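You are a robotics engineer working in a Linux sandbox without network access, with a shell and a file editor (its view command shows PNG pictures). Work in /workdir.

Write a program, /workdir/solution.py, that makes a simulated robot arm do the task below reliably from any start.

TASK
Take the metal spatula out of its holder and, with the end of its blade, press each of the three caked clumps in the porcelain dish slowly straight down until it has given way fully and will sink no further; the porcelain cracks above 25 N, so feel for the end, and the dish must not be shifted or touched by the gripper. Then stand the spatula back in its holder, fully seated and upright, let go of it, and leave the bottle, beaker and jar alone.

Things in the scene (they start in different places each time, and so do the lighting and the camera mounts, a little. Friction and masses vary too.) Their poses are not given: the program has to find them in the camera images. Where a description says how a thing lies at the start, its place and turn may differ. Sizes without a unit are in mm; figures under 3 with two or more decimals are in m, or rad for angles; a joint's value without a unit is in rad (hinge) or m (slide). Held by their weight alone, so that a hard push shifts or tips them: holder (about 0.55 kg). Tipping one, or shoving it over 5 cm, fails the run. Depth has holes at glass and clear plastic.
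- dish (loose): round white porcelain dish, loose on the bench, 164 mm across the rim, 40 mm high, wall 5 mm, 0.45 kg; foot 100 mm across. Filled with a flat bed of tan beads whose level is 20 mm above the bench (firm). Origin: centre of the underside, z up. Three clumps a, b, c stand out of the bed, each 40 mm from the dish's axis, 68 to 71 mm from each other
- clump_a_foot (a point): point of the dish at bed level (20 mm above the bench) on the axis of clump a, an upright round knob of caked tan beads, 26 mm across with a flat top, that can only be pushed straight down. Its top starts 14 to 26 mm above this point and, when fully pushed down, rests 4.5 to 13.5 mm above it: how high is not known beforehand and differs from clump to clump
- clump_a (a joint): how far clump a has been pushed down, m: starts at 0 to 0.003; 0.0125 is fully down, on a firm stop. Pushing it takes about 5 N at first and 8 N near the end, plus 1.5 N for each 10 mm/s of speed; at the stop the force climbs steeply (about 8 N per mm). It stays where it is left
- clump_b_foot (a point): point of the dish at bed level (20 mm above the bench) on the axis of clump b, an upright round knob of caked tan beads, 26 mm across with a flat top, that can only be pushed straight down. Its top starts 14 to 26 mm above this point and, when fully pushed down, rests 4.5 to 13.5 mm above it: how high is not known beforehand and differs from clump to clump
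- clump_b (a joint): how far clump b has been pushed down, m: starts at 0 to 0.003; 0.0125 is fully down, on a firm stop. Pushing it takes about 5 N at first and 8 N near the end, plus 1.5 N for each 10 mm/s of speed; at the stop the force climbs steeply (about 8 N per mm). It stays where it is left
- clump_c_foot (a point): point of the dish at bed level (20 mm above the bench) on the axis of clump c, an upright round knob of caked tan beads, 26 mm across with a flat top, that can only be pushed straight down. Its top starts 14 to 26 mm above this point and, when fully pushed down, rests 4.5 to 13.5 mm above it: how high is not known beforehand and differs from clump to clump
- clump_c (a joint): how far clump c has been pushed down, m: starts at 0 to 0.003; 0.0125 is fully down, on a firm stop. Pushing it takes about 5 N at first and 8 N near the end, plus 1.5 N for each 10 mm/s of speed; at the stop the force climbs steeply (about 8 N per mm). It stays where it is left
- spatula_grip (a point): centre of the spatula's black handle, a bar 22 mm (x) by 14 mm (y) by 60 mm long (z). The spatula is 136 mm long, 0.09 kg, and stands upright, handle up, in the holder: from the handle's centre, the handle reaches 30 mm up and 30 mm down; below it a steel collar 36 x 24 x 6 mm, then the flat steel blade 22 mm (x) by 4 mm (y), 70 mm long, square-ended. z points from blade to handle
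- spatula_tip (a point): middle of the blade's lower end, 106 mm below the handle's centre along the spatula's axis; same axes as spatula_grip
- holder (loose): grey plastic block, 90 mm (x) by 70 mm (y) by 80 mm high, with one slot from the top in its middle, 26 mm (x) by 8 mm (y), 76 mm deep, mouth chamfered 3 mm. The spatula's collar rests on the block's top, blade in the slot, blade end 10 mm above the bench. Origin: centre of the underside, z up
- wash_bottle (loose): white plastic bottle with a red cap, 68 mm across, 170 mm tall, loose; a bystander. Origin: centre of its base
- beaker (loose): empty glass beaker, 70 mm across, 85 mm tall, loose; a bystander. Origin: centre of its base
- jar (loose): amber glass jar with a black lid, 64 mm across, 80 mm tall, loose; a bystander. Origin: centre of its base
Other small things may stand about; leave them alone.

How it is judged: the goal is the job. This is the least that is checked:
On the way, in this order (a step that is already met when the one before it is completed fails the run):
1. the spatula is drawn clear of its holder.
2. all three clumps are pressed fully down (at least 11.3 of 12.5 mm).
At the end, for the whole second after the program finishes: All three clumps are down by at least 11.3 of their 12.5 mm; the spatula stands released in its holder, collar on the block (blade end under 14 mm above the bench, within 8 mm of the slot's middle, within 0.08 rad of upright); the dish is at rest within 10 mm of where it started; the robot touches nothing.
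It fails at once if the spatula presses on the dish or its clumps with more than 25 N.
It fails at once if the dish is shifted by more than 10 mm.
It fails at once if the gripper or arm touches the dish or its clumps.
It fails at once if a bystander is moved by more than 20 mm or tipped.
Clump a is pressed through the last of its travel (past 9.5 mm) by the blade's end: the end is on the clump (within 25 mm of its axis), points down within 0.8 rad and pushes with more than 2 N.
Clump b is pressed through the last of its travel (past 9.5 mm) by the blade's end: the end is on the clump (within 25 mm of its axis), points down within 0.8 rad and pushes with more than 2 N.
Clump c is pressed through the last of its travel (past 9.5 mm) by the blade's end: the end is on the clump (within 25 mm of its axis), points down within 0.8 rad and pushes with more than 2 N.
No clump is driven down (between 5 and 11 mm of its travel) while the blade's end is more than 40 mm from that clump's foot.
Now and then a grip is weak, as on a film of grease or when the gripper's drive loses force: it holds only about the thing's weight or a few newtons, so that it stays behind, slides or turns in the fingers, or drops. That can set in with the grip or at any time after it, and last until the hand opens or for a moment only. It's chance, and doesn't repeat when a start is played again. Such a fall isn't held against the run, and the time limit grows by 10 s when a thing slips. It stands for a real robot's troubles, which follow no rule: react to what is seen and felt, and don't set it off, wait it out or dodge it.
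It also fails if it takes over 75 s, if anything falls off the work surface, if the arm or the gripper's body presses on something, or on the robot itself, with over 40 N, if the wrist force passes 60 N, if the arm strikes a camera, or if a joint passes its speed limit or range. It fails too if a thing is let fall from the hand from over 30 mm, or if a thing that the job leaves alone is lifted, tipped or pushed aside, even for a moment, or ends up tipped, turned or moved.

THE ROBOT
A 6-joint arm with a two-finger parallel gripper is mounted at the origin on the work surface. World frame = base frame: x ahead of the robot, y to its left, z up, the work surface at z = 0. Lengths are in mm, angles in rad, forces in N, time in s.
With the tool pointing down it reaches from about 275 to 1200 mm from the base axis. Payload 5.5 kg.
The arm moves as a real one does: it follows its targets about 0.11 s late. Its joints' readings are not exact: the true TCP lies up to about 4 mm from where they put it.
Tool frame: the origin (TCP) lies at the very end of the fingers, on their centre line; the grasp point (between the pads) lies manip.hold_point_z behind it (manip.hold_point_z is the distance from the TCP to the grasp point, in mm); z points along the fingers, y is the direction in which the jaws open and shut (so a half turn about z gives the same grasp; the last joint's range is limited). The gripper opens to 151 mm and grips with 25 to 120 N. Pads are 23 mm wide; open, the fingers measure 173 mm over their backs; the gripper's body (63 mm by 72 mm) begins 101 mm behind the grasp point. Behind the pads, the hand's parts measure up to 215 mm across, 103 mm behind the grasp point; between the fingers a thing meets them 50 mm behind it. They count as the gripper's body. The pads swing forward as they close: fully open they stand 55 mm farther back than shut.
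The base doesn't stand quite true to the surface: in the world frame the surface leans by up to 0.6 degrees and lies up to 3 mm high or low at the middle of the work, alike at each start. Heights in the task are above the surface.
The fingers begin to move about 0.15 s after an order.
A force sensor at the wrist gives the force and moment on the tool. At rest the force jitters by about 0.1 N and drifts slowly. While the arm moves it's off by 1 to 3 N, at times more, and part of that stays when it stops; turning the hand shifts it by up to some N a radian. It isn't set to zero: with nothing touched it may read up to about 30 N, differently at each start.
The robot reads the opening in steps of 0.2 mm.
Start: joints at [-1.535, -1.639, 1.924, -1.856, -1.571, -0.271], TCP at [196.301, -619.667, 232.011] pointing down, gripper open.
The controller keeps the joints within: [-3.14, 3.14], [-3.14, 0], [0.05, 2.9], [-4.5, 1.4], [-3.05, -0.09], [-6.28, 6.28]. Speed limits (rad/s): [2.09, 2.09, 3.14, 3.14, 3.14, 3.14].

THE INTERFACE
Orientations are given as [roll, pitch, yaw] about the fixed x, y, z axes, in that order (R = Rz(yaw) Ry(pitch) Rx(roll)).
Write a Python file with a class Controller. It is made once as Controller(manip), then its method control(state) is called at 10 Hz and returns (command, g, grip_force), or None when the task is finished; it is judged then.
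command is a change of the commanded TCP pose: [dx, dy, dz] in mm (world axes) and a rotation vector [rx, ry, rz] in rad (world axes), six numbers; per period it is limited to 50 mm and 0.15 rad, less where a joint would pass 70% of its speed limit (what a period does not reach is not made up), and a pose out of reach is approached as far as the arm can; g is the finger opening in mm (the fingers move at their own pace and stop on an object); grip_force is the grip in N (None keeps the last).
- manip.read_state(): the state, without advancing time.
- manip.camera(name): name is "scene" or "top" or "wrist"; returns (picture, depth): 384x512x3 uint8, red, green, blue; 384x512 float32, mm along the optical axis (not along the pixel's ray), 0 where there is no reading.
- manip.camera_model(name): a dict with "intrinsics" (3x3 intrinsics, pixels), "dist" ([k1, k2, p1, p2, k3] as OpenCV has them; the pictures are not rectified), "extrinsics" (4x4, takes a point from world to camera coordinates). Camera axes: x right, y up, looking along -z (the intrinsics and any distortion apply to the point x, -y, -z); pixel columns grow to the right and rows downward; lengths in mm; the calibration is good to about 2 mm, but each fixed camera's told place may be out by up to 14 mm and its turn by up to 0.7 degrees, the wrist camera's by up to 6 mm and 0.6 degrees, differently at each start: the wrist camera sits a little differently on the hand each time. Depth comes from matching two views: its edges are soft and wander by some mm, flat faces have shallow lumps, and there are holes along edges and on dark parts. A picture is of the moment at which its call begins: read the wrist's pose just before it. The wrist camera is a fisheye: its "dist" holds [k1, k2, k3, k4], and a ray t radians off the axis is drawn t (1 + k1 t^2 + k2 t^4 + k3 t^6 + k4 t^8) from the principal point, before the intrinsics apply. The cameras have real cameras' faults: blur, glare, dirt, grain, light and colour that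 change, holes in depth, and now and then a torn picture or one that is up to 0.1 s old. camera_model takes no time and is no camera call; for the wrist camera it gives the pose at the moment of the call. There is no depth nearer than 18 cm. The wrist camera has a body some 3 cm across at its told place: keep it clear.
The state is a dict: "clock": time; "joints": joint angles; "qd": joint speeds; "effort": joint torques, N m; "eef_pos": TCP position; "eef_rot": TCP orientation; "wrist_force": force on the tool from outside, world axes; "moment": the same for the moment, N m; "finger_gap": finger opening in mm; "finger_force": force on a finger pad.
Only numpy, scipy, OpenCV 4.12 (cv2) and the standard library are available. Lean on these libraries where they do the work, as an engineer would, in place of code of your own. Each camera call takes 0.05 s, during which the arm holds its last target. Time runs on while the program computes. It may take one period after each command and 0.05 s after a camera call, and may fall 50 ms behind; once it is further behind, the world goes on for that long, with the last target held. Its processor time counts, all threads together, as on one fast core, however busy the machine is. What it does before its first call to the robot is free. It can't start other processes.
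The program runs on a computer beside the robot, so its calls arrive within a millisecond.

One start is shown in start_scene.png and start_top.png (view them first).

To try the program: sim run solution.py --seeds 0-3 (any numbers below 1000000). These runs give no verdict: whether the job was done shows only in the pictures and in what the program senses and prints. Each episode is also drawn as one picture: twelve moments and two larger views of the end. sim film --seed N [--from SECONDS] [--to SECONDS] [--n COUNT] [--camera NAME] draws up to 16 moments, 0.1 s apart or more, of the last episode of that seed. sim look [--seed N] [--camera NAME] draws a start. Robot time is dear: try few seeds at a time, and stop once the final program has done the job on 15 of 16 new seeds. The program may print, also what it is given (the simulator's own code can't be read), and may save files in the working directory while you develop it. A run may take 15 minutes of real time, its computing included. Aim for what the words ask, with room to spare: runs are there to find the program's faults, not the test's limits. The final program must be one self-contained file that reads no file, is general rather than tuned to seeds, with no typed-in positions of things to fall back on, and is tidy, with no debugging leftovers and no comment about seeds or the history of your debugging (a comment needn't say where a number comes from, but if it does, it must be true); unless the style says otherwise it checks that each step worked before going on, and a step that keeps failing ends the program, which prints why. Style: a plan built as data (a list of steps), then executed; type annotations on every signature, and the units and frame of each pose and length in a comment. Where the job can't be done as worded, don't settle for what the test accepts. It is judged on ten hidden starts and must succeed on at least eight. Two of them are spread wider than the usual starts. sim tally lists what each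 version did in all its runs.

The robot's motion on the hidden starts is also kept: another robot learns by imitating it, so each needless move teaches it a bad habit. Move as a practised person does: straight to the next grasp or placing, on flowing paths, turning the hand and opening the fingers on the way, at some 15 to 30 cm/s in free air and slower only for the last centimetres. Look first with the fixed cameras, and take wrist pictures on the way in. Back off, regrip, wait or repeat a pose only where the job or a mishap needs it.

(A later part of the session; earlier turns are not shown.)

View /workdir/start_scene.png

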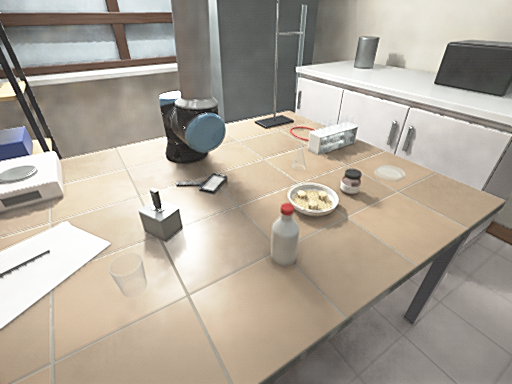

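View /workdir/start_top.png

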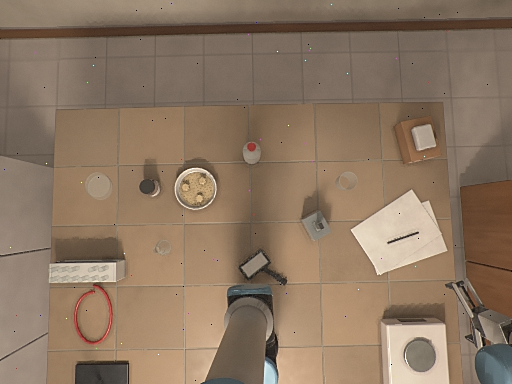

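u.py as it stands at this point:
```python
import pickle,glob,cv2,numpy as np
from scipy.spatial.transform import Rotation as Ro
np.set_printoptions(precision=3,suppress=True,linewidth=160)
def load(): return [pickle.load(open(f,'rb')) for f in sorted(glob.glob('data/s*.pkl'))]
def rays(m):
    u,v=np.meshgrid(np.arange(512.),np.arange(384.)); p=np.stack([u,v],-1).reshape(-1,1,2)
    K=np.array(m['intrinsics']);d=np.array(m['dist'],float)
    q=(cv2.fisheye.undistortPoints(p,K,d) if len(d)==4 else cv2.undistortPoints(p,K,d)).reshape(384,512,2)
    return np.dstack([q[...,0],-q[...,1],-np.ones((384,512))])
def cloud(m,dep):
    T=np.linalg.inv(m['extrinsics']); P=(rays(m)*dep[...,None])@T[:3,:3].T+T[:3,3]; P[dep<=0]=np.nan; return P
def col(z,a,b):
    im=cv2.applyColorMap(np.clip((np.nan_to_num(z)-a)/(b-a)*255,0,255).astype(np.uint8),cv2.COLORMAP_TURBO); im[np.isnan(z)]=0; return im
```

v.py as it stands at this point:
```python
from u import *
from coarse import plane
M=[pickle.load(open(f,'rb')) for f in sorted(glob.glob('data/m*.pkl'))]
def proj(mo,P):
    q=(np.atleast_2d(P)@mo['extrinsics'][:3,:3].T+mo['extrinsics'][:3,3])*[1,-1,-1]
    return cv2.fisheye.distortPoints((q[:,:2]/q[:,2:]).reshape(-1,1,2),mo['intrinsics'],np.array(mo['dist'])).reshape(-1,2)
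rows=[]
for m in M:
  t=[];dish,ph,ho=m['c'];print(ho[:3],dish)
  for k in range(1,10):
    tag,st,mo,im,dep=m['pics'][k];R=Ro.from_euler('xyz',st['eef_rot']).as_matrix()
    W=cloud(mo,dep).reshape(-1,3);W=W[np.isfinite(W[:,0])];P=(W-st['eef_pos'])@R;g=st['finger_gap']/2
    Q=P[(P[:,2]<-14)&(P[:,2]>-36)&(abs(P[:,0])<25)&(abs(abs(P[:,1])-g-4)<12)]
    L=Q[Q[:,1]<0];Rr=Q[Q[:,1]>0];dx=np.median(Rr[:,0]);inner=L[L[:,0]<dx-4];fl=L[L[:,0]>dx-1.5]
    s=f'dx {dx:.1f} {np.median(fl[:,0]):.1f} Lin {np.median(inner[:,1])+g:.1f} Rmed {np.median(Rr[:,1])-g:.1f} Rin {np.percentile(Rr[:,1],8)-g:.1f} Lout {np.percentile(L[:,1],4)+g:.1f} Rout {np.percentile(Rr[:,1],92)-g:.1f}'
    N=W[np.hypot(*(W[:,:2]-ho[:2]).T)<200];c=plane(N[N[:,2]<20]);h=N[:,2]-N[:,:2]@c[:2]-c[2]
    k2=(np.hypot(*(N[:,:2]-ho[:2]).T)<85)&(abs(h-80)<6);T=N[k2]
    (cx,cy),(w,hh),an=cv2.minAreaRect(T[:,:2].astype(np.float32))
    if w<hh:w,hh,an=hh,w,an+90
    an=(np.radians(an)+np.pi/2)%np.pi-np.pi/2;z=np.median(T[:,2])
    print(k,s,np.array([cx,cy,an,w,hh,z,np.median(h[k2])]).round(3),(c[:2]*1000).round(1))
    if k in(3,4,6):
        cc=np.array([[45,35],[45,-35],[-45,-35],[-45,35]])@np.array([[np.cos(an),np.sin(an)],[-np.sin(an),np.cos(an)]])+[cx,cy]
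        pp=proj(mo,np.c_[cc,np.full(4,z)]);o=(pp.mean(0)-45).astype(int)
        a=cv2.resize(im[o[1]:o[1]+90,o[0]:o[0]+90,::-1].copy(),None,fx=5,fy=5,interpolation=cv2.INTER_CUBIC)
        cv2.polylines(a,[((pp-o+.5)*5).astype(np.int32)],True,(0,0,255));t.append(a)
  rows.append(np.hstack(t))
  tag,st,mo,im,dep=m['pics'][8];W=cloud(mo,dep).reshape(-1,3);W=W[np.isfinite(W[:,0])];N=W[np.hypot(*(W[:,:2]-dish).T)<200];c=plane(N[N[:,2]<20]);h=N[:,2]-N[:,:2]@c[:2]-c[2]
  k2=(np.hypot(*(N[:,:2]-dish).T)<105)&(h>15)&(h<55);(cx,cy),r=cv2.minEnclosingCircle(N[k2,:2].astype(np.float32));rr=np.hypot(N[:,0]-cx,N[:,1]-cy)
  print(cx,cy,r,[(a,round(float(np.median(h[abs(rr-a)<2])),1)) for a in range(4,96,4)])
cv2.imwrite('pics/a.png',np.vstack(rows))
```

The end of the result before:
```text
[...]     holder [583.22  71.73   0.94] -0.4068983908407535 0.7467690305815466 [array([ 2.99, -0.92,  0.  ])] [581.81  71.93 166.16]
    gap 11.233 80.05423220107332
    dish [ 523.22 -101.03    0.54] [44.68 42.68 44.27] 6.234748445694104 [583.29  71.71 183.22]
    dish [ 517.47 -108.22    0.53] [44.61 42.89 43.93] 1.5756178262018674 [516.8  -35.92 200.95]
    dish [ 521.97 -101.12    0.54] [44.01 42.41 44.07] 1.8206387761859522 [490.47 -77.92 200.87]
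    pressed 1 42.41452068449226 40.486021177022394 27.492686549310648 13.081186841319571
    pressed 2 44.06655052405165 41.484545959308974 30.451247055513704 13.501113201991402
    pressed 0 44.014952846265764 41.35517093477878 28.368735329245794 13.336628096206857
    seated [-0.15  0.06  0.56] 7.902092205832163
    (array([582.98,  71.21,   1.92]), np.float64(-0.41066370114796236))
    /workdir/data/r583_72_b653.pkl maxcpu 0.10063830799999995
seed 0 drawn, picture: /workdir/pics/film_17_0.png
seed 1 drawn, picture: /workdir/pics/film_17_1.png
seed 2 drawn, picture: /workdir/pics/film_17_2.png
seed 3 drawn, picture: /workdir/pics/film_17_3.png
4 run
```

View /workdir/pics/film_17_1.png

```bash
cd /workdir; cat > lg.py <<'E'
from u import *
import sys
m=pickle.load(open(glob.glob(f'data/r{sys.argv[1]}*')[0],'rb'));a,b=float(sys.argv[2]),float(sys.argv[3])
for s in m['log']:
    if a<=s['clock']<=b:print(f"{s['clock']:.2f} {s['now']:8s}",s['eef_pos'].round(1),s['target'][2].round(1),s['wrist_force'].round(1),s['moment'].round(2),round(s['finger_gap'],1),round(s['finger_force']),round(s['cpu'],3))
E
cat > pc.py <<'E'
from u import *
import sys
t=[]
for n in sys.argv[1:]:
  m=pickle.load(open(glob.glob(f'data/r{n}*')[0],'rb'))
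  for tag,st,mo,im,dep in m['pics']:
    if not tag.startswith('wrist') or st['finger_gap']>30:continue
    R=Ro.from_euler('xyz',st['eef_rot']).as_matrix();P=(cloud(mo,dep)-st['eef_pos'])@R
    a=cv2.resize(im[160:225,205:265,::-1].copy(),None,fx=4,fy=4,interpolation=cv2.INTER_CUBIC);cv2.putText(a,f"{tag[6:]} {st['clock']:.1f}",(2,14),0,.5,(0,0,255))
    t.append(np.vstack([a,cv2.resize(col(P[...,2],-30,110)[160:225,205:265],None,fx=4,fy=4,interpolation=0)]))
while len(t)%7:t.append(t[0]*0)
cv2.imwrite('pics/a.png',np.vstack([np.hstack(t[i:i+7]) for i in range(0,len(t),7)]))
E
python3 lg.py 598_240 6 33; python3 pc.py 598_240 623_
```

View /workdir/pics/a.png

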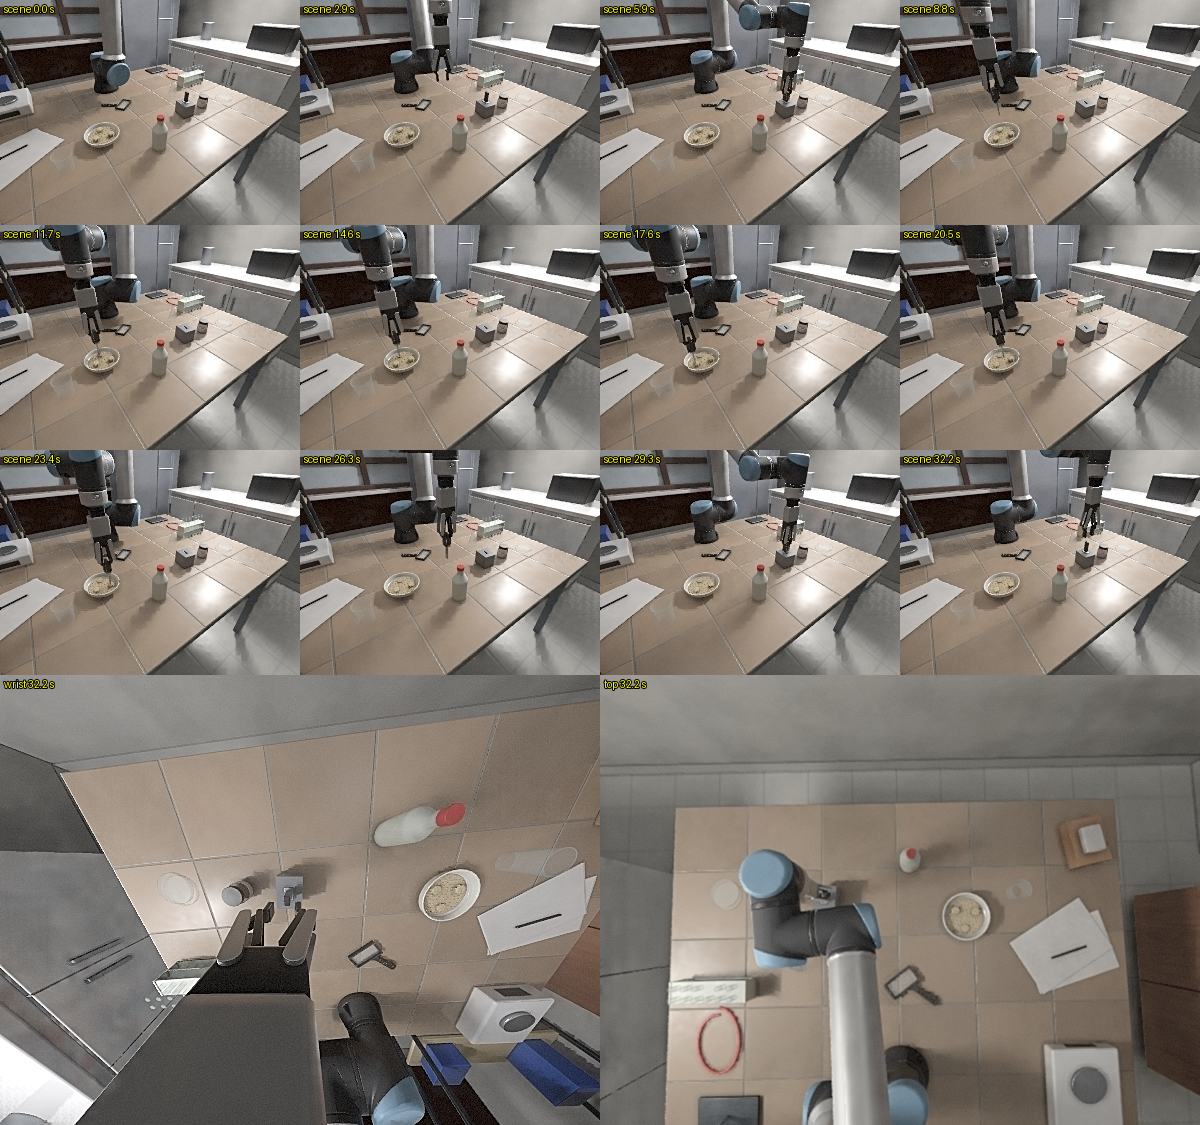

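```text
6.05 draw     [597.2 239.7 103.9] 135.8 [ 1.9 -2.4 -3.5] [-0.02  0.02 -0.01] 12.9 35 0.0
6.15 draw     [597.5 239.8 118.7] 151.5 [ 1.8 -1.5 -3.3] [-0.01  0.01 -0.02] 12.9 35 0.02
6.30 draw     [597.7 239.8 136.9] 167.2 [ 1.6 -2.  -5. ] [-0.01  0.05 -0.02] 12.9 35 0.0
6.40 draw     [597.4 239.8 150.3] 182.9 [ 1.5 -1.  -3.1] [-0.02  0.02 -0.02] 12.9 35 0.0
6.50 draw     [597.6 239.8 165.8] 194.7 [ 1.7 -2.4 -3.6] [-0.02  0.01 -0.02] 12.9 35 0.0
6.60 carry    [597.7 239.8 180.9] 198.6 [ 1.5 -1.7 -3. ] [-0.01  0.01 -0.02] 12.9 35 0.04
6.75 carry    [597.8 239.5 194.4] 198.6 [ 1.8 -1.5 -2.6] [ 0.05  0.01 -0.03] 12.9 35 0.0
6.85 carry    [597.  236.6 197.7] 198.6 [ 1.7 -0.3 -2.8] [ 0.19 -0.03 -0.01] 12.9 35 0.0
6.95 carry    [594.9 227.7 198.5] 198.6 [ 0.8  0.1 -2.7] [ 0.27 -0.04 -0.02] 12.9 35 0.0
7.05 carry    [591.  211.  198.5] 198.6 [ 2.5 -0.5 -3.5] [ 0.22 -0.04 -0.02] 12.9 35 0.0
7.15 carry    [586.  188.1 198.6] 198.6 [ 1.4  0.4 -2.9] [ 0.09 -0.01 -0.02] 12.9 35 0.0
7.25 carry    [580.1 162.4 198.6] 198.6 [ 1.4 -2.  -3.4] [ 0.01  0.02 -0.02] 12.9 35 0.0
7.35 carry    [574.1 136.  198.6] 198.6 [ 0.2 -2.4 -2.7] [-0.02  0.02 -0.02] 12.9 35 0.0
7.45 carry    [568.1 109.6 198.6] 198.6 [ 2.1 -1.7 -1.8] [-0.02  0.02 -0.01] 12.9 35 0.0
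7.55 carry    [562.1  83.2 198.6] 198.6 [ 1.  -2.7 -2.9] [-0.01  0.01 -0.03] 12.9 35 0.0
7.65 carry    [556.1  56.9 198.6] 198.6 [ 1.  -2.6 -2.8] [-0.01  0.02 -0.02] 12.9 35 0.0
7.75 carry    [550.1  30.5 198.6] 198.6 [ 0.9 -3.1 -1.9] [-0.01  0.01 -0.01] 12.9 35 0.0
7.85 carry    [544.    4.  198.5] 198.6 [ 0.5 -0.9 -3.1] [-0.01  0.01 -0.01] 12.9 35 0.0
7.95 carry    [538.  -22.3 198.6] 198.6 [ 2.5 -1.4 -2.3] [-0.02  0.02 -0.01] 12.9 35 0.0
8.05 carry    [532.  -48.7 198.6] 198.6 [ 0.6 -0.6 -4. ] [ 0.    0.02 -0.02] 12.9 35 0.0
8.15 carry    [526.  -75.1 198.5] 198.6 [ 2.  -2.6 -2.9] [-0.01  0.02 -0.02] 12.9 35 0.0
8.25 carry    [ 520.  -101.5  198.5] 198.6 [ 0.5 -1.5 -3.2] [-0.01  0.03 -0.02] 12.9 35 0.0
8.35 carry    [ 513.9 -127.9  198.5] 198.6 [ 0.7 -1.5 -3. ] [-0.01  0.03 -0.02] 12.9 35 0.0
8.45 carry    [ 507.9 -154.3  198.6] 198.6 [ 2.4 -1.6 -3.3] [-0.01  0.02 -0.02] 12.9 35 0.0
8.55 carry    [ 501.9 -180.3  198.5] 198.6 [ 1.1 -1.3 -3. ] [-0.07  0.03 -0.03] 12.9 35 0.039
8.70 carry    [ 495.5 -207.7  198.5] 198.6 [ 1.7 -0.9 -3.6] [ 0.16 -0.   -0.02] 12.9 35 0.0
8.80 carry    [ 492.2 -222.   198.5] 198.6 [ 1.4 -3.2 -3.2] [-0.22  0.07 -0.02] 12.9 35 0.0
8.90 press    [ 490.  -231.3  198.5] 195.0 [ 0.9 -3.3 -3.4] [-0.24  0.08 -0.02] 12.9 35 0.046
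9.05 press    [ 489.1 -235.4  198. ] 184.0 [ 1.8 -2.  -2.6] [-0.06  0.02 -0.02] 12.9 35 0.0
9.15 press    [ 488.9 -235.8  194. ] 169.4 [ 1.8 -1.9 -1. ] [-0.03 -0.01 -0.02] 12.9 35 0.0
9.25 press    [ 488.4 -236.   184.1] 154.8 [ 2.1 -1.6 -1.7] [-0.01  0.01 -0.02] 12.9 35 0.0
9.35 press    [ 487.5 -236.1  170.4] 140.2 [ 1.1 -2.4 -2.6] [-0.    0.03 -0.01] 12.9 35 0.0
9.45 press    [ 486.6 -236.3  155.8] 129.2 [ 1.1 -1.3 -3. ] [-0.01  0.03 -0.02] 12.9 35 0.0
9.55 press    [ 485.7 -236.4  141.7] 124.6 [ 1.8 -1.3 -3.2] [ 0.    0.04 -0.01] 12.9 35 0.0
9.65 press    [ 485.  -236.5  131.1] 123.6 [ 1.6 -2.2 -4. ] [-0.01  0.06 -0.02] 12.9 35 0.0
9.75 press    [ 484.6 -236.5  125.5] 122.6 [ 1.3 -1.8 -3.2] [-0.    0.04 -0.02] 12.9 35 0.0
9.85 press    [ 484.7 -236.6  123.6] 121.8 [ 1.2 -1.9 -2.8] [-0.01  0.02 -0.03] 12.9 35 0.0
9.95 press    [ 484.7 -236.6  122.6] 121.0 [ 1.2 -1.9 -3.1] [-0.01  0.02 -0.02] 12.9 35 0.0
10.05 press    [ 484.8 -236.7  121.7] 120.2 [ 1.6 -1.7 -2.7] [-0.01  0.02 -0.03] 12.9 35 0.0
10.15 press    [ 484.8 -236.7  120.9] 119.4 [ 1.6 -1.9 -2.6] [-0.    0.03 -0.02] 12.9 35 0.0
10.25 press    [ 484.8 -236.7  120.1] 118.6 [ 1.6 -2.  -2.9] [-0.01  0.03 -0.02] 12.9 35 0.0
10.35 press    [ 484.8 -236.7  119.4] 117.8 [ 1.4 -2.1 -2.7] [-0.02  0.03 -0.02] 12.9 35 0.0
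10.45 press    [ 484.7 -236.7  118.5] 117.0 [ 1.6 -1.7 -2.5] [-0.02  0.01 -0.02] 12.9 35 0.0
10.55 press    [ 484.9 -236.8  117.9] 116.2 [ 1.6 -1.7  0.2] [ 0.03  0.08 -0.02] 12.9 35 0.0
10.65 press    [ 485.  -236.9  117.3] 115.4 [ 1.6 -1.6  1.6] [ 0.1   0.03 -0.02] 12.9 36 0.0
10.75 press    [ 485.  -236.9  116.5] 114.6 [ 1.6 -1.4  1.5] [ 0.11  0.03 -0.02] 12.9 36 0.0
10.85 press    [ 485.  -236.9  115.7] 113.8 [ 1.4 -1.4  1.6] [ 0.08  0.04 -0.02] 12.9 35 0.0
10.95 press    [ 485.  -236.9  114.9] 113.0 [ 1.7 -1.4  1.7] [ 0.08  0.04 -0.02] 12.9 35 0.0
11.05 press    [ 485.  -236.9  114.1] 112.2 [ 1.4 -1.5  1.6] [ 0.09  0.02 -0.01] 12.9 35 0.0
11.15 press    [ 485.1 -236.9  113.3] 111.4 [ 1.6 -1.6  1.1] [ 0.09  0.03 -0.02] 12.9 35 0.0
11.25 press    [ 485.1 -236.9  112.5] 110.6 [ 1.6 -1.7  1.6] [ 0.09  0.02 -0.02] 12.9 35 0.0
11.35 press    [ 485.  -236.9  111.7] 110.2 [ 1.7 -1.5  1.3] [ 0.09  0.02 -0.01] 12.9 35 0.0
11.45 press    [ 485.  -236.9  110.9] 109.8 [ 1.6 -1.9  1.3] [ 0.08  0.02 -0.02] 12.9 35 0.0
11.55 press    [ 485.1 -237.   110.5] 109.4 [ 1.4 -1.4  3.2] [ 0.22  0.14 -0.02] 12.9 35 0.0
11.65 press    [ 485.1 -237.   110.1] 109.0 [ 1.3 -1.5  3.2] [ 0.26  0.18 -0.01] 12.9 35 0.0
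11.75 press    [ 485.1 -237.   109.8] 108.6 [ 1.3 -1.2  3.4] [ 0.25  0.18 -0.02] 12.9 35 0.0
11.85 press    [ 485.1 -237.   109.4] 108.2 [ 1.1 -1.6  3.6] [ 0.26  0.19 -0.02] 12.9 35 0.0
11.95 press    [ 485.1 -237.   109. ] 107.8 [ 1.  -1.6  3.6] [ 0.27  0.2  -0.02] 12.9 35 0.0
12.05 press    [ 485.1 -237.   108.6] 107.4 [ 1.1 -1.6  3.7] [ 0.26  0.2  -0.02] 12.9 35 0.0
12.15 press    [ 485.1 -237.   108.2] 107.0 [ 1.1 -1.4  3.6] [ 0.27  0.2  -0.02] 12.9 35 0.0
12.25 press    [ 485.2 -237.   107.8] 106.6 [ 1.2 -1.2  3.9] [ 0.28  0.21 -0.02] 12.9 35 0.0
12.35 press    [ 485.1 -237.   107.4] 106.2 [ 1.2 -1.5  4. ] [ 0.28  0.22 -0.02] 12.9 35 0.0
12.45 press    [ 485.2 -237.   107.1] 105.8 [ 1.1 -1.4  4.4] [ 0.3   0.22 -0.02] 12.9 35 0.0
12.55 press    [ 485.1 -237.   106.6] 105.4 [ 1.1 -1.2  4.5] [ 0.29  0.22 -0.02] 12.9 35 0.0
12.65 press    [ 485.1 -237.   106.2] 105.0 [ 1.  -1.   4.7] [ 0.3   0.23 -0.02] 12.9 35 0.0
12.75 press    [ 485.2 -237.   105.9] 104.6 [ 0.7 -1.3  4.6] [ 0.31  0.23 -0.02] 12.9 35 0.0
12.85 press    [ 485.1 -237.   105.4] 104.2 [ 1.1 -0.9  4.8] [ 0.31  0.23 -0.01] 12.9 35 0.0
12.95 press    [ 485.2 -237.   105.1] 103.8 [ 0.9 -1.   5.1] [ 0.31  0.24 -0.02] 12.9 35 0.0
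13.05 press    [ 485.2 -237.1  104.6] 103.4 [ 0.8 -1.2  4.9] [ 0.32  0.24 -0.01] 12.9 35 0.0
13.15 press    [ 485.2 -237.1  104.3] 103.0 [ 0.8 -1.2  4.9] [ 0.33  0.26 -0.02] 12.9 35 0.0
13.25 press    [ 485.2 -237.   103.9] 102.6 [ 1.1 -1.   5.1] [ 0.33  0.26 -0.02] 12.9 35 0.0
13.35 press    [ 485.2 -237.1  103.5] 102.2 [ 1.2 -1.   5.1] [ 0.33  0.26 -0.02] 12.9 35 0.0
13.45 press    [ 485.2 -237.1  103.1] 101.8 [ 1.  -1.4  5.2] [ 0.34  0.27 -0.02] 12.9 35 0.0
13.55 press    [ 485.2 -237.   102.7] 101.4 [ 1.1 -1.   5.2] [ 0.35  0.27 -0.02] 12.9 35 0.0
13.65 press    [ 485.2 -237.1  102.3] 101.0 [ 1.2 -1.   5.3] [ 0.35  0.27 -0.02] 12.9 35 0.0
13.75 press    [ 485.2 -237.1  101.9] 100.6 [ 1.  -1.   5.4] [ 0.36  0.27 -0.01] 12.9 35 0.0
13.85 press    [ 485.2 -237.1  101.5] 100.2 [ 1.  -0.8  5.1] [ 0.36  0.28 -0.01] 12.9 35 0.0
13.95 press    [ 485.2 -237.1  101.1] 99.8 [ 0.8 -0.9  5.4] [ 0.37  0.28 -0.01] 12.9 35 0.0
14.05 press    [ 485.2 -237.1  100.7] 99.4 [ 1.  -0.9  5.5] [ 0.38  0.29 -0.02] 12.9 35 0.0
14.15 press    [ 485.2 -237.1  100.4] 99.0 [ 1.  -0.8  7.2] [ 0.48  0.33 -0.01] 12.9 35 0.0
14.25 press    [ 485.4 -237.2  100.1] 98.6 [ 0.7 -0.4  9.3] [ 0.62  0.38 -0.01] 13.1 35 0.0
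14.35 press    [ 485.5 -237.3   99.8] 98.9 [ 0.6 -0.3 10.8] [ 0.74  0.42 -0.01] 13.1 35 0.0
14.45 press    [ 485.5 -237.4   99.7] 103.5 [ 0.1 -0.  11.7] [ 0.83  0.45 -0.01] 13.1 35 0.0
14.55 press    [ 485.4 -237.2  100.4] 112.9 [ 1.  -0.7  5.3] [ 0.45  0.14 -0.01] 13.1 32 0.0
14.65 press    [ 484.7 -236.6  104.1] 122.3 [ 1.4 -2.1 -4.1] [ 0.02  0.06 -0.02] 13.1 27 0.0
14.75 press    [ 485.2 -236.8  112.1] 131.7 [ 1.4 -1.8 -3.8] [ 0.04  0.11 -0.02] 13.1 27 0.0
14.85 press    [ 488.5 -239.1  121.4] 136.4 [ 0.4 -1.  -2.4] [ 0.13  0.22 -0.02] 12.9 34 0.0
14.95 press    [ 496.4 -244.4  130.1] 136.4 [ 0.4 -2.  -2.7] [ 0.06  0.14 -0.02] 12.9 34 0.0
15.05 press    [ 507.2 -251.7  135.2] 136.4 [ 1.2 -1.4 -1.8] [-0.    0.04 -0.02] 12.9 34 0.0
15.15 press    [ 518.5 -259.3  136.4] 135.1 [ 1.2 -2.4 -3.1] [ 0.    0.04 -0.02] 12.9 34 0.018
15.30 press    [ 531.3 -267.8  136.2] 132.6 [ 0.5 -1.  -3.3] [ 0.06  0.12 -0.02] 12.9 34 0.0
15.40 press    [ 538.1 -272.3  135. ] 130.4 [ 2.5 -2.3 -2.5] [-0.12 -0.12 -0.02] 12.9 34 0.0
15.50 press    [ 541.5 -274.6  132.8] 129.4 [ 2.2 -2.3 -3.2] [-0.08 -0.1  -0.03] 12.9 34 0.0
15.60 press    [ 542.2 -275.1  130.6] 128.4 [ 1.3 -2.1 -3.4] [-0.02  0.   -0.02] 12.9 34 0.0
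15.70 press    [ 542.4 -275.1  129.4] 127.6 [ 1.3 -2.3 -3.3] [-0.01  0.02 -0.02] 12.9 34 0.0
15.80 press    [ 542.4 -275.1  128.4] 126.8 [ 1.5 -1.8 -3.4] [-0.02  0.02 -0.01] 12.9 34 0.0
15.90 press    [ 542.4 -275.1  127.5] 126.0 [ 1.4 -1.8 -3.1] [-0.01  0.03 -0.02] 12.9 35 0.0
16.00 press    [ 542.4 -275.1  126.8] 125.2 [ 1.3 -2.2 -2.9] [-0.01  0.03 -0.02] 12.9 35 0.0
16.10 press    [ 542.4 -275.1  125.9] 124.4 [ 1.3 -2.1 -2.8] [-0.02  0.02 -0.02] 12.9 35 0.0
16.20 press    [ 542.4 -275.1  125.1] 123.6 [ 1.  -1.9 -2.9] [-0.01  0.02 -0.02] 12.9 35 0.0
16.30 press    [ 542.4 -275.2  124.4] 122.8 [ 1.4 -1.6 -2.9] [-0.01  0.02 -0.02] 12.9 35 0.0
16.40 press    [ 542.4 -275.1  123.6] 122.0 [ 1.5 -2.  -2.9] [-0.01  0.03 -0.02] 12.9 35 0.0
16.50 press    [ 542.4 -275.1  122.7] 121.2 [ 1.4 -2.  -2.9] [-0.01  0.02 -0.02] 12.9 35 0.0
16.60 press    [ 542.4 -275.1  122. ] 120.4 [ 1.4 -1.8 -3. ] [-0.    0.02 -0.02] 12.9 35 0.0
16.70 press    [ 542.4 -275.1  121.2] 119.6 [ 1.1 -1.8 -2.8] [-0.01  0.02 -0.01] 12.9 35 0.0
16.80 press    [ 542.4 -275.1  120.3] 118.8 [ 1.3 -1.9 -2.9] [-0.01  0.02 -0.03] 12.9 35 0.0
16.90 press    [ 542.4 -275.1  119.5] 118.0 [ 1.7 -1.9 -2.9] [-0.    0.02 -0.02] 12.9 35 0.0
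17.00 press    [ 542.4 -275.1  118.7] 117.2 [ 1.4 -1.8 -2.7] [-0.01  0.01 -0.02] 12.9 35 0.0
17.10 press    [ 542.4 -275.1  117.9] 116.4 [ 1.4 -1.7 -2.9] [-0.01  0.02 -0.01] 12.9 35 0.0
17.20 press    [ 542.4 -275.1  117.1] 115.6 [ 1.4 -1.6 -2.1] [ 0.02  0.06 -0.02] 12.9 35 0.0
17.30 press    [ 542.5 -275.3  116.6] 114.8 [ 0.8 -1.1  1.8] [ 0.24  0.21 -0.02] 12.9 36 0.0
17.40 press    [ 542.7 -275.4  116. ] 114.0 [ 0.9 -1.2  3.2] [ 0.39  0.29 -0.02] 12.9 37 0.0
17.50 press    [ 542.7 -275.4  115.2] 113.2 [ 1.  -0.9  3.4] [ 0.42  0.31 -0.02] 12.9 38 0.0
17.60 press    [ 542.7 -275.4  114.5] 112.4 [ 0.9 -0.9  4. ] [ 0.43  0.31 -0.01] 12.9 38 0.0
17.70 press    [ 542.8 -275.4  113.7] 111.6 [ 0.9 -0.6  3.8] [ 0.44  0.33 -0.02] 12.9 38 0.0
17.80 press    [ 542.7 -275.4  112.9] 110.8 [ 0.5 -0.7  4.2] [ 0.44  0.33 -0.01] 12.9 38 0.0
17.90 press    [ 542.7 -275.4  112.1] 110.0 [ 0.9 -0.6  4.4] [ 0.46  0.34 -0.01] 12.9 38 0.0
18.00 press    [ 542.8 -275.4  111.3] 109.2 [ 0.7 -0.7  4.9] [ 0.47  0.34 -0.02] 12.9 38 0.0
18.10 press    [ 542.8 -275.5  110.5] 108.8 [ 1.  -0.8  4.8] [ 0.45  0.34 -0.02] 12.9 35 0.0
18.20 press    [ 542.8 -275.5  109.8] 108.4 [ 1. -1.  5.] [ 0.43  0.32 -0.02] 12.9 35 0.0
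18.30 press    [ 542.8 -275.5  109.3] 108.0 [ 0.9 -1.   4.7] [ 0.41  0.32 -0.02] 12.9 35 0.0
18.40 press    [ 542.8 -275.5  108.9] 107.6 [ 1.1 -1.1  4.6] [ 0.43  0.33 -0.02] 12.9 35 0.0
18.50 press    [ 542.8 -275.5  108.5] 107.2 [ 0.5 -1.1  5. ] [ 0.43  0.34 -0.02] 12.9 35 0.0
18.60 press    [ 542.8 -275.5  108.1] 106.8 [ 0.5 -0.9  4.8] [ 0.45  0.35 -0.02] 12.9 35 0.0
18.70 press    [ 542.8 -275.5  107.7] 106.4 [ 0.9 -0.9  5. ] [ 0.46  0.36 -0.02] 12.9 35 0.0
18.80 press    [ 542.8 -275.5  107.3] 106.0 [ 0.8 -1.1  4.9] [ 0.45  0.36 -0.03] 12.9 35 0.0
18.90 press    [ 542.8 -275.5  107. ] 105.6 [ 0.9 -1.2  5.3] [ 0.46  0.36 -0.01] 12.9 35 0.0
19.00 press    [ 542.8 -275.5  106.6] 105.2 [ 0.8 -1.1  5.1] [ 0.47  0.37 -0.03] 12.9 35 0.0
19.10 press    [ 542.8 -275.5  106.1] 104.8 [ 0.8 -0.9  5.2] [ 0.47  0.37 -0.03] 12.9 35 0.0
19.20 press    [ 542.8 -275.5  105.8] 104.4 [ 0.6 -1.1  5.5] [ 0.48  0.37 -0.03] 12.9 35 0.0
19.30 press    [ 542.8 -275.5  105.3] 104.0 [ 0.7 -1.1  5.4] [ 0.49  0.37 -0.01] 12.9 35 0.0
19.40 press    [ 542.8 -275.5  105. ] 103.6 [ 1.  -1.1  5.5] [ 0.5   0.38 -0.01] 12.9 35 0.0
19.50 press    [ 542.9 -275.6  104.7] 103.2 [ 0.5 -0.7  7.6] [ 0.61  0.4  -0.02] 13.1 35 0.0
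19.60 press    [ 543.  -275.6  104.4] 102.8 [ 0.6 -0.5  9.3] [ 0.73  0.45 -0.02] 13.1 35 0.0
19.70 press    [ 543.1 -275.7  104.1] 103.1 [ 0.3 -0.4 11. ] [ 0.85  0.5  -0.02] 13.1 35 0.0
19.80 press    [ 543.2 -275.7  103.9] 106.9 [ 0.3 -0.2 11.9] [ 0.95  0.53 -0.02] 13.1 35 0.0
19.90 press    [ 543.  -275.6  104.5] 114.5 [ 0.9 -0.6  6.4] [ 0.62  0.23 -0.02] 13.1 33 0.0
20.00 press    [ 542.4 -275.1  107.4] 122.2 [ 1.2 -1.6 -4.2] [ 0.01  0.08 -0.02] 13.1 27 0.0
20.10 press    [ 542.4 -274.5  113.9] 129.8 [ 1.2 -2.  -3.8] [-0.1   0.03 -0.02] 13.1 27 0.0
20.20 press    [ 542.7 -270.7  121.5] 133.6 [ 1.3 -2.3 -2.5] [-0.23  0.03 -0.02] 12.9 34 0.0
20.30 press    [ 543.4 -261.4  128.5] 133.6 [ 1.3 -2.8 -3. ] [-0.16  0.03 -0.02] 12.9 35 0.0
20.40 press    [ 544.4 -248.6  132.6] 133.6 [ 1.  -2.5 -2.6] [-0.04  0.01 -0.02] 12.9 35 0.0
20.50 press    [ 545.2 -234.8  133.5] 132.3 [ 1.7 -1.7 -3.1] [-0.01  0.03 -0.02] 12.9 35 0.023
20.65 press    [ 546.1 -219.4  133.3] 129.8 [ 1.4 -2.7 -3. ] [-0.12  0.02 -0.02] 12.9 35 0.0
20.75 press    [ 546.6 -211.3  132.1] 127.6 [ 1.4 -1.2 -3.1] [ 0.16  0.02 -0.03] 12.9 35 0.0
20.85 press    [ 546.9 -207.1  130. ] 126.6 [ 1.3 -1.5 -3.2] [ 0.12  0.02 -0.03] 12.9 35 0.0
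20.95 press    [ 546.9 -206.1  127.9] 125.6 [ 1.4 -2.1 -3.4] [ 0.01  0.03 -0.02] 12.9 35 0.0
21.05 press    [ 546.8 -206.   126.6] 124.8 [ 1.6 -2.  -2.9] [-0.01  0.03 -0.02] 12.9 35 0.0
21.15 press    [ 546.9 -206.   125.6] 124.0 [ 1.6 -2.  -3.4] [-0.02  0.02 -0.02] 12.9 35 0.0
21.25 press    [ 546.9 -206.   124.8] 123.2 [ 1.7 -2.  -3.2] [-0.01  0.02 -0.02] 12.9 35 0.0
21.35 press    [ 546.9 -206.   123.9] 122.4 [ 1.3 -1.7 -2.9] [-0.01  0.02 -0.02] 12.9 35 0.0
21.45 press    [ 546.9 -206.   123.1] 121.6 [ 1.4 -1.9 -2.7] [-0.01  0.02 -0.02] 12.9 35 0.0
21.55 press    [ 546.9 -206.   122.4] 120.8 [ 1.5 -1.5 -2.7] [-0.01  0.03 -0.02] 12.9 35 0.0
21.65 press    [ 546.9 -206.   121.6] 120.0 [ 1.5 -1.7 -2.8] [-0.01  0.02 -0.03] 12.9 35 0.0
21.75 press    [ 546.9 -206.   120.8] 119.2 [ 1.5 -1.9 -2.8] [-0.01  0.01 -0.03] 12.9 35 0.0
21.85 press    [ 546.9 -206.   120. ] 118.4 [ 1.6 -1.9 -2.6] [-0.01  0.02 -0.01] 12.9 35 0.0
21.95 press    [ 546.9 -206.   119.1] 117.6 [ 1.5 -1.9 -3. ] [-0.    0.03 -0.03] 12.9 35 0.0
22.05 press    [ 546.9 -206.   118.3] 116.8 [ 1.7 -2.2 -3. ] [-0.01  0.02 -0.02] 12.9 35 0.0
22.15 press    [ 546.9 -206.   117.6] 116.0 [ 1.4 -1.8 -2.8] [-0.02  0.02 -0.02] 12.9 35 0.0
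22.25 press    [ 546.9 -206.   116.7] 115.2 [ 1.8 -1.8 -2.8] [-0.01  0.02 -0.02] 12.9 35 0.0
22.35 press    [ 546.9 -206.   116. ] 114.4 [ 1.5 -2.  -2.5] [-0.01  0.02 -0.02] 12.9 35 0.0
22.45 press    [ 546.9 -206.   115.2] 113.6 [ 1.6 -1.9 -2.9] [-0.02  0.02 -0.02] 12.9 35 0.0
22.55 press    [ 546.9 -206.   114.4] 112.8 [ 1.4 -1.9 -2.8] [-0.02  0.03 -0.01] 12.9 35 0.0
22.65 press    [ 546.9 -206.   113.5] 112.0 [ 1.1 -1.9 -1.5] [ 0.03  0.07 -0.02] 12.9 35 0.0
22.75 press    [ 547.1 -206.1  113. ] 111.2 [ 1.1 -1.3  2.2] [ 0.23  0.24 -0.01] 12.9 36 0.0
22.85 press    [ 547.2 -206.3  112.4] 110.4 [ 1.  -1.2  3.6] [ 0.36  0.35 -0.02] 12.9 38 0.0
22.95 press    [ 547.2 -206.2  111.6] 109.6 [ 0.9 -0.7  4.5] [ 0.38  0.37 -0.01] 12.9 38 0.0
23.05 press    [ 547.3 -206.3  110.9] 108.8 [ 0.5 -0.6  4.1] [ 0.39  0.39 -0.01] 12.9 38 0.0
23.15 press    [ 547.3 -206.3  110.1] 108.0 [ 0.3 -1.   4.6] [ 0.41  0.39 -0.01] 12.9 38 0.0
23.25 press    [ 547.3 -206.3  109.3] 107.2 [ 0.6 -1.1  4.8] [ 0.4   0.39 -0.01] 12.9 38 0.0
23.35 press    [ 547.3 -206.3  108.5] 106.4 [ 0.4 -1.1  5. ] [ 0.41  0.4  -0.02] 12.9 38 0.0
23.45 press    [ 547.3 -206.3  107.7] 105.6 [ 0.6 -0.8  5.1] [ 0.38  0.4  -0.02] 12.9 36 0.0
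23.55 press    [ 547.3 -206.3  106.9] 105.2 [ 0.7 -0.8  5.4] [ 0.4   0.41 -0.01] 12.9 35 0.0
23.65 press    [ 547.3 -206.3  106.2] 104.8 [ 0.3 -1.   5.1] [ 0.38  0.39 -0.01] 12.9 35 0.0
23.75 press    [ 547.3 -206.3  105.7] 104.4 [ 0.7 -1.   5. ] [ 0.37  0.39 -0.02] 12.9 35 0.0
23.85 press    [ 547.3 -206.3  105.3] 104.0 [ 0.8 -1.3  5.2] [ 0.38  0.4  -0.02] 12.9 35 0.0
23.95 press    [ 547.3 -206.3  105. ] 103.6 [ 0.8 -0.6  5.1] [ 0.38  0.41 -0.02] 12.9 35 0.0
24.05 press    [ 547.3 -206.3  104.5] 103.2 [ 0.5 -1.   5.1] [ 0.39  0.42 -0.02] 12.9 35 0.0
24.15 press    [ 547.3 -206.3  104.1] 102.8 [ 0.5 -1.   5.2] [ 0.4   0.43 -0.01] 12.9 35 0.0
24.25 press    [ 547.3 -206.3  103.7] 102.4 [ 0.6 -1.   5.6] [ 0.41  0.43 -0.01] 12.9 35 0.0
24.35 press    [ 547.3 -206.3  103.3] 102.0 [ 0.4 -1.2  5.9] [ 0.41  0.44 -0.01] 12.9 35 0.0
24.45 press    [ 547.3 -206.3  102.9] 101.6 [ 0.4 -0.9  5.8] [ 0.41  0.43 -0.02] 12.9 35 0.0
24.55 press    [ 547.4 -206.4  102.6] 101.2 [ 0.6 -0.7  7. ] [ 0.5   0.47 -0.01] 13.1 35 0.0
24.65 press    [ 547.5 -206.5  102.4] 100.8 [ 0.3 -0.2  8.7] [ 0.6   0.52 -0.02] 13.1 35 0.0
24.75 press    [ 547.7 -206.5  102.1] 101.1 [ 0.4 -0.1 10.4] [ 0.71  0.57 -0.01] 13.1 35 0.0
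24.85 back     [ 547.7 -206.6  101.9] 104.1 [ 0.5 -0.3 11.7] [ 0.79  0.6  -0.02] 13.1 35 0.0
24.95 back     [ 547.6 -206.5  102.4] 115.1 [ 0.9 -0.5  7.1] [ 0.54  0.3  -0.01] 13.1 34 0.0
25.05 back     [ 546.9 -206.   105.4] 133.9 [ 1.1 -1.7 -4.7] [ 0.02  0.07 -0.01] 13.1 27 0.0
25.15 back     [ 546.6 -205.8  115.4] 155.8 [ 2.  -1.5 -4.6] [ 0.    0.05 -0.01] 13.1 27 0.0
25.25 back     [ 546.8 -205.9  132.8] 174.7 [ 1.5 -2.  -3.7] [-0.01  0.02 -0.02] 12.9 34 0.001
25.35 back     [ 547.1 -205.8  153.5] 185.6 [ 1.3 -2.3 -2.9] [-0.08  0.02 -0.02] 12.9 34 0.0
25.45 back     [ 547.7 -203.1  171.8] 188.6 [ 1.4 -3.6 -1.9] [-0.22  0.03 -0.02] 12.9 34 0.0
25.55 back     [ 548.7 -194.4  183.3] 188.6 [ 1.7 -4.2 -2.4] [-0.31  0.04 -0.03] 12.9 34 0.0
25.65 back     [ 550.6 -177.8  187.7] 188.6 [ 1.1 -3.2 -2.4] [-0.25  0.05 -0.01] 12.9 35 0.0
25.75 back     [ 553.1 -155.   188.5] 188.6 [ 1.5 -2.3 -3.9] [-0.12  0.03 -0.02] 12.9 35 0.0
25.85 back     [ 555.9 -129.4  188.5] 188.6 [ 2.4 -1.8 -2.5] [-0.03  0.03 -0.02] 12.9 35 0.0
25.95 back     [ 558.9 -103.3  188.6] 188.6 [ 1.8 -1.6 -2.1] [-0.01  0.02 -0.02] 12.9 35 0.0
26.05 back     [561.8 -77.  188.5] 188.6 [ 2.8 -2.1 -2.3] [-0.01  0.03 -0.02] 12.9 35 0.0
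26.15 back     [564.8 -50.8 188.5] 188.6 [ 1.8 -2.7 -3.5] [-0.02  0.03 -0.02] 12.9 35 0.0
26.25 back     [567.8 -24.6 188.5] 188.6 [ 2.7 -2.7 -3.5] [-0.02  0.02 -0.01] 12.9 35 0.0
26.35 back     [570.8   1.6 188.5] 188.6 [ 1.8 -2.9 -3.5] [-0.02  0.01 -0.02] 12.9 35 0.0
26.45 back     [573.8  27.8 188.6] 188.6 [ 1.  -1.8 -3.6] [-0.01  0.02 -0.03] 12.9 35 0.0
26.55 back     [576.7  54.  188.5] 188.6 [ 0.6 -2.4 -3.5] [-0.02  0.02 -0.02] 12.9 35 0.0
26.65 back     [579.7  80.2 188.6] 188.6 [ 1.4 -2.2 -2.5] [-0.02  0.01 -0.03] 12.9 35 0.0
26.75 back     [582.7 106.5 188.6] 188.6 [ 0.6 -2.  -3. ] [-0.01  0.02 -0.02] 12.9 35 0.0
26.85 back     [585.6 132.6 188.6] 188.6 [ 0.4 -2.  -2.7] [-0.02  0.01 -0.02] 12.9 35 0.0
26.95 back     [588.6 158.8 188.6] 188.6 [ 1.3 -1.1 -1.8] [-0.02  0.02 -0.02] 12.9 35 0.0
27.05 back     [591.6 184.7 188.6] 188.6 [ 1.  -0.8 -2.5] [ 0.04  0.01 -0.03] 12.9 35 0.0
27.15 seat     [594.1 208.1 188.6] 184.6 [ 1.8 -1.6 -2.8] [ 0.18  0.   -0.02] 12.9 35 0.023
27.30 seat     [596.4 228.6 188. ] 176.6 [ 1.4 -2.  -2.2] [-0.01  0.01 -0.02] 12.9 35 0.0
27.40 seat     [597.3 235.9 184.2] 168.6 [ 1.8 -0.7 -2. ] [ 0.17 -0.02 -0.01] 12.9 35 0.0
27.50 seat     [597.5 239.1 177.1] 164.6 [ 1.2 -1.5 -2.4] [ 0.08  0.02 -0.02] 12.9 35 0.0
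27.60 seat     [597.4 239.7 169.7] 161.6 [ 1.9 -1.7 -3.5] [-0.01  0.03 -0.02] 12.9 35 0.022
27.75 seat     [597.4 239.8 164.3] 158.6 [ 1.3 -1.6 -2.6] [-0.01  0.   -0.02] 12.9 35 0.0
27.85 seat     [597.5 239.8 161.7] 155.6 [ 1.4 -1.6 -2.7] [-0.02  0.02 -0.02] 12.9 35 0.0
27.95 seat     [597.5 239.8 158.7] 152.6 [ 1.3 -2.1 -3.1] [-0.02  0.02 -0.02] 12.9 35 0.0
28.05 seat     [597.5 239.8 155.8] 149.6 [ 1.8 -1.8 -2.9] [-0.01  0.02 -0.03] 12.9 35 0.0
28.15 seat     [597.5 239.8 152.8] 139.6 [ 1.8 -1.4 -2.8] [-0.01  0.01 -0.02] 12.9 35 0.0
28.25 seat     [597.7 239.8 148.7] 129.6 [ 1.6 -2.2 -1.6] [-0.01 -0.   -0.02] 12.9 35 0.0
28.35 seat     [597.7 239.8 140.2] 119.6 [ 2.1 -2.1 -2.8] [-0.02  0.01 -0.01] 12.9 35 0.0
28.45 seat     [597.6 239.8 130.3] 109.6 [ 1.7 -2.1 -3. ] [-0.02  0.02 -0.01] 12.9 35 0.0
28.55 seat     [597.6 239.8 120.3] 99.6 [ 1.7 -2.5 -2.7] [-0.02  0.01 -0.02] 12.9 35 0.0
28.65 seat     [597.6 239.8 110.3] 94.1 [ 1.1 -2.7 -2.4] [-0.02  0.02 -0.02] 12.9 35 0.0
28.75 seat     [597.4 239.7 101. ] 91.4 [ 1.2 -2.  -3.1] [-0.03  0.03 -0.02] 12.9 35 0.0
28.85 seat     [597.3 239.7  94.9] 90.0 [ 1.5 -2.  -3.5] [-0.02  0.02 -0.02] 12.9 35 0.0
28.95 seat     [597.3 239.8  91.7] 89.2 [ 1.5 -1.7 -3.3] [-0.01  0.02 -0.02] 12.9 35 0.0
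29.05 seat     [597.4 239.7  90.1] 88.4 [ 1.9 -1.7 -3.2] [-0.02  0.01 -0.02] 12.9 35 0.0
29.15 seat     [597.4 239.8  89.1] 87.6 [ 1.8 -1.6 -3.1] [-0.02  0.01 -0.01] 12.9 35 0.0
29.25 seat     [597.5 239.8  88.4] 86.8 [ 1.4 -1.7 -3. ] [-0.02  0.02 -0.02] 12.9 35 0.0
29.35 seat     [597.5 239.8  87.6] 86.0 [ 1.4 -2.1 -3. ] [-0.02  0.01 -0.02] 12.9 35 0.0
29.45 seat     [597.5 239.7  86.8] 85.2 [ 1.5 -1.8 -2.9] [-0.01  0.01 -0.02] 12.9 35 0.0
29.55 seat     [597.5 239.8  86. ] 84.4 [ 1.6 -1.7 -2.7] [-0.01  0.02 -0.02] 12.9 35 0.0
29.65 release  [597.5 239.7  85.2] 84.4 [ 1.5 -1.9 -3. ] [-0.02  0.01 -0.03] 12.9 35 0.0
29.75 release  [597.4 239.8  84.4] 84.4 [ 1.6 -2.  -2.9] [-0.01  0.02 -0.02] 12.9 35 0.0
29.85 release  [597.5 239.8  84.4] 84.4 [ 1.6 -1.9 -1.7] [-0.01  0.01 -0.01] 19.1 0 0.0
29.95 release  [597.6 239.8  84.4] 84.4 [ 1.6 -1.8 -1.9] [-0.02  0.02 -0.02] 35.1 0 0.0
30.05 release  [597.6 239.8  84.4] 88.9 [ 1.3 -2.1 -1.7] [-0.01  0.   -0.02] 39.9 0 0.0
30.15 release  [597.4 239.8  85. ] 102.2 [ 1.2 -1.9 -2.4] [-0.01  0.02 -0.02] 39.9 0 0.0
30.25 release  [597.2 239.7  89.9] 120.1 [ 1.1 -1.6 -3.1] [-0.02  0.04 -0.02] 39.9 0 0.0
30.35 release  [597.3 239.7 101.9] 137.9 [ 2.4 -2.1 -3. ] [-0.01  0.02 -0.02] 39.9 0 0.0
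30.45 release  [597.6 239.8 118.6] 155.8 [ 2.1 -1.9 -2.1] [-0.01  0.01 -0.02] 39.9 0 0.0
30.55 release  [597.7 239.8 136.5] 169.2 [ 1.5 -1.9 -2.2] [-0.01  0.02 -0.02] 39.9 0 0.0
30.65 release  [597.9 239.8 153.6] 173.6 [ 1.5 -1.3 -0.3] [-0.01  0.   -0.02] 39.9 0 0.0
30.75 release  [598.1 239.8 166.8] 173.6 [ 0.7 -2.  -0.6] [-0.01 -0.   -0.01] 39.9 0 0.0
30.85 release  [598.  239.8 172.5] 173.6 [ 1.2 -2.1 -0.9] [-0.01  0.02 -0.02] 39.9 0 0.029
```

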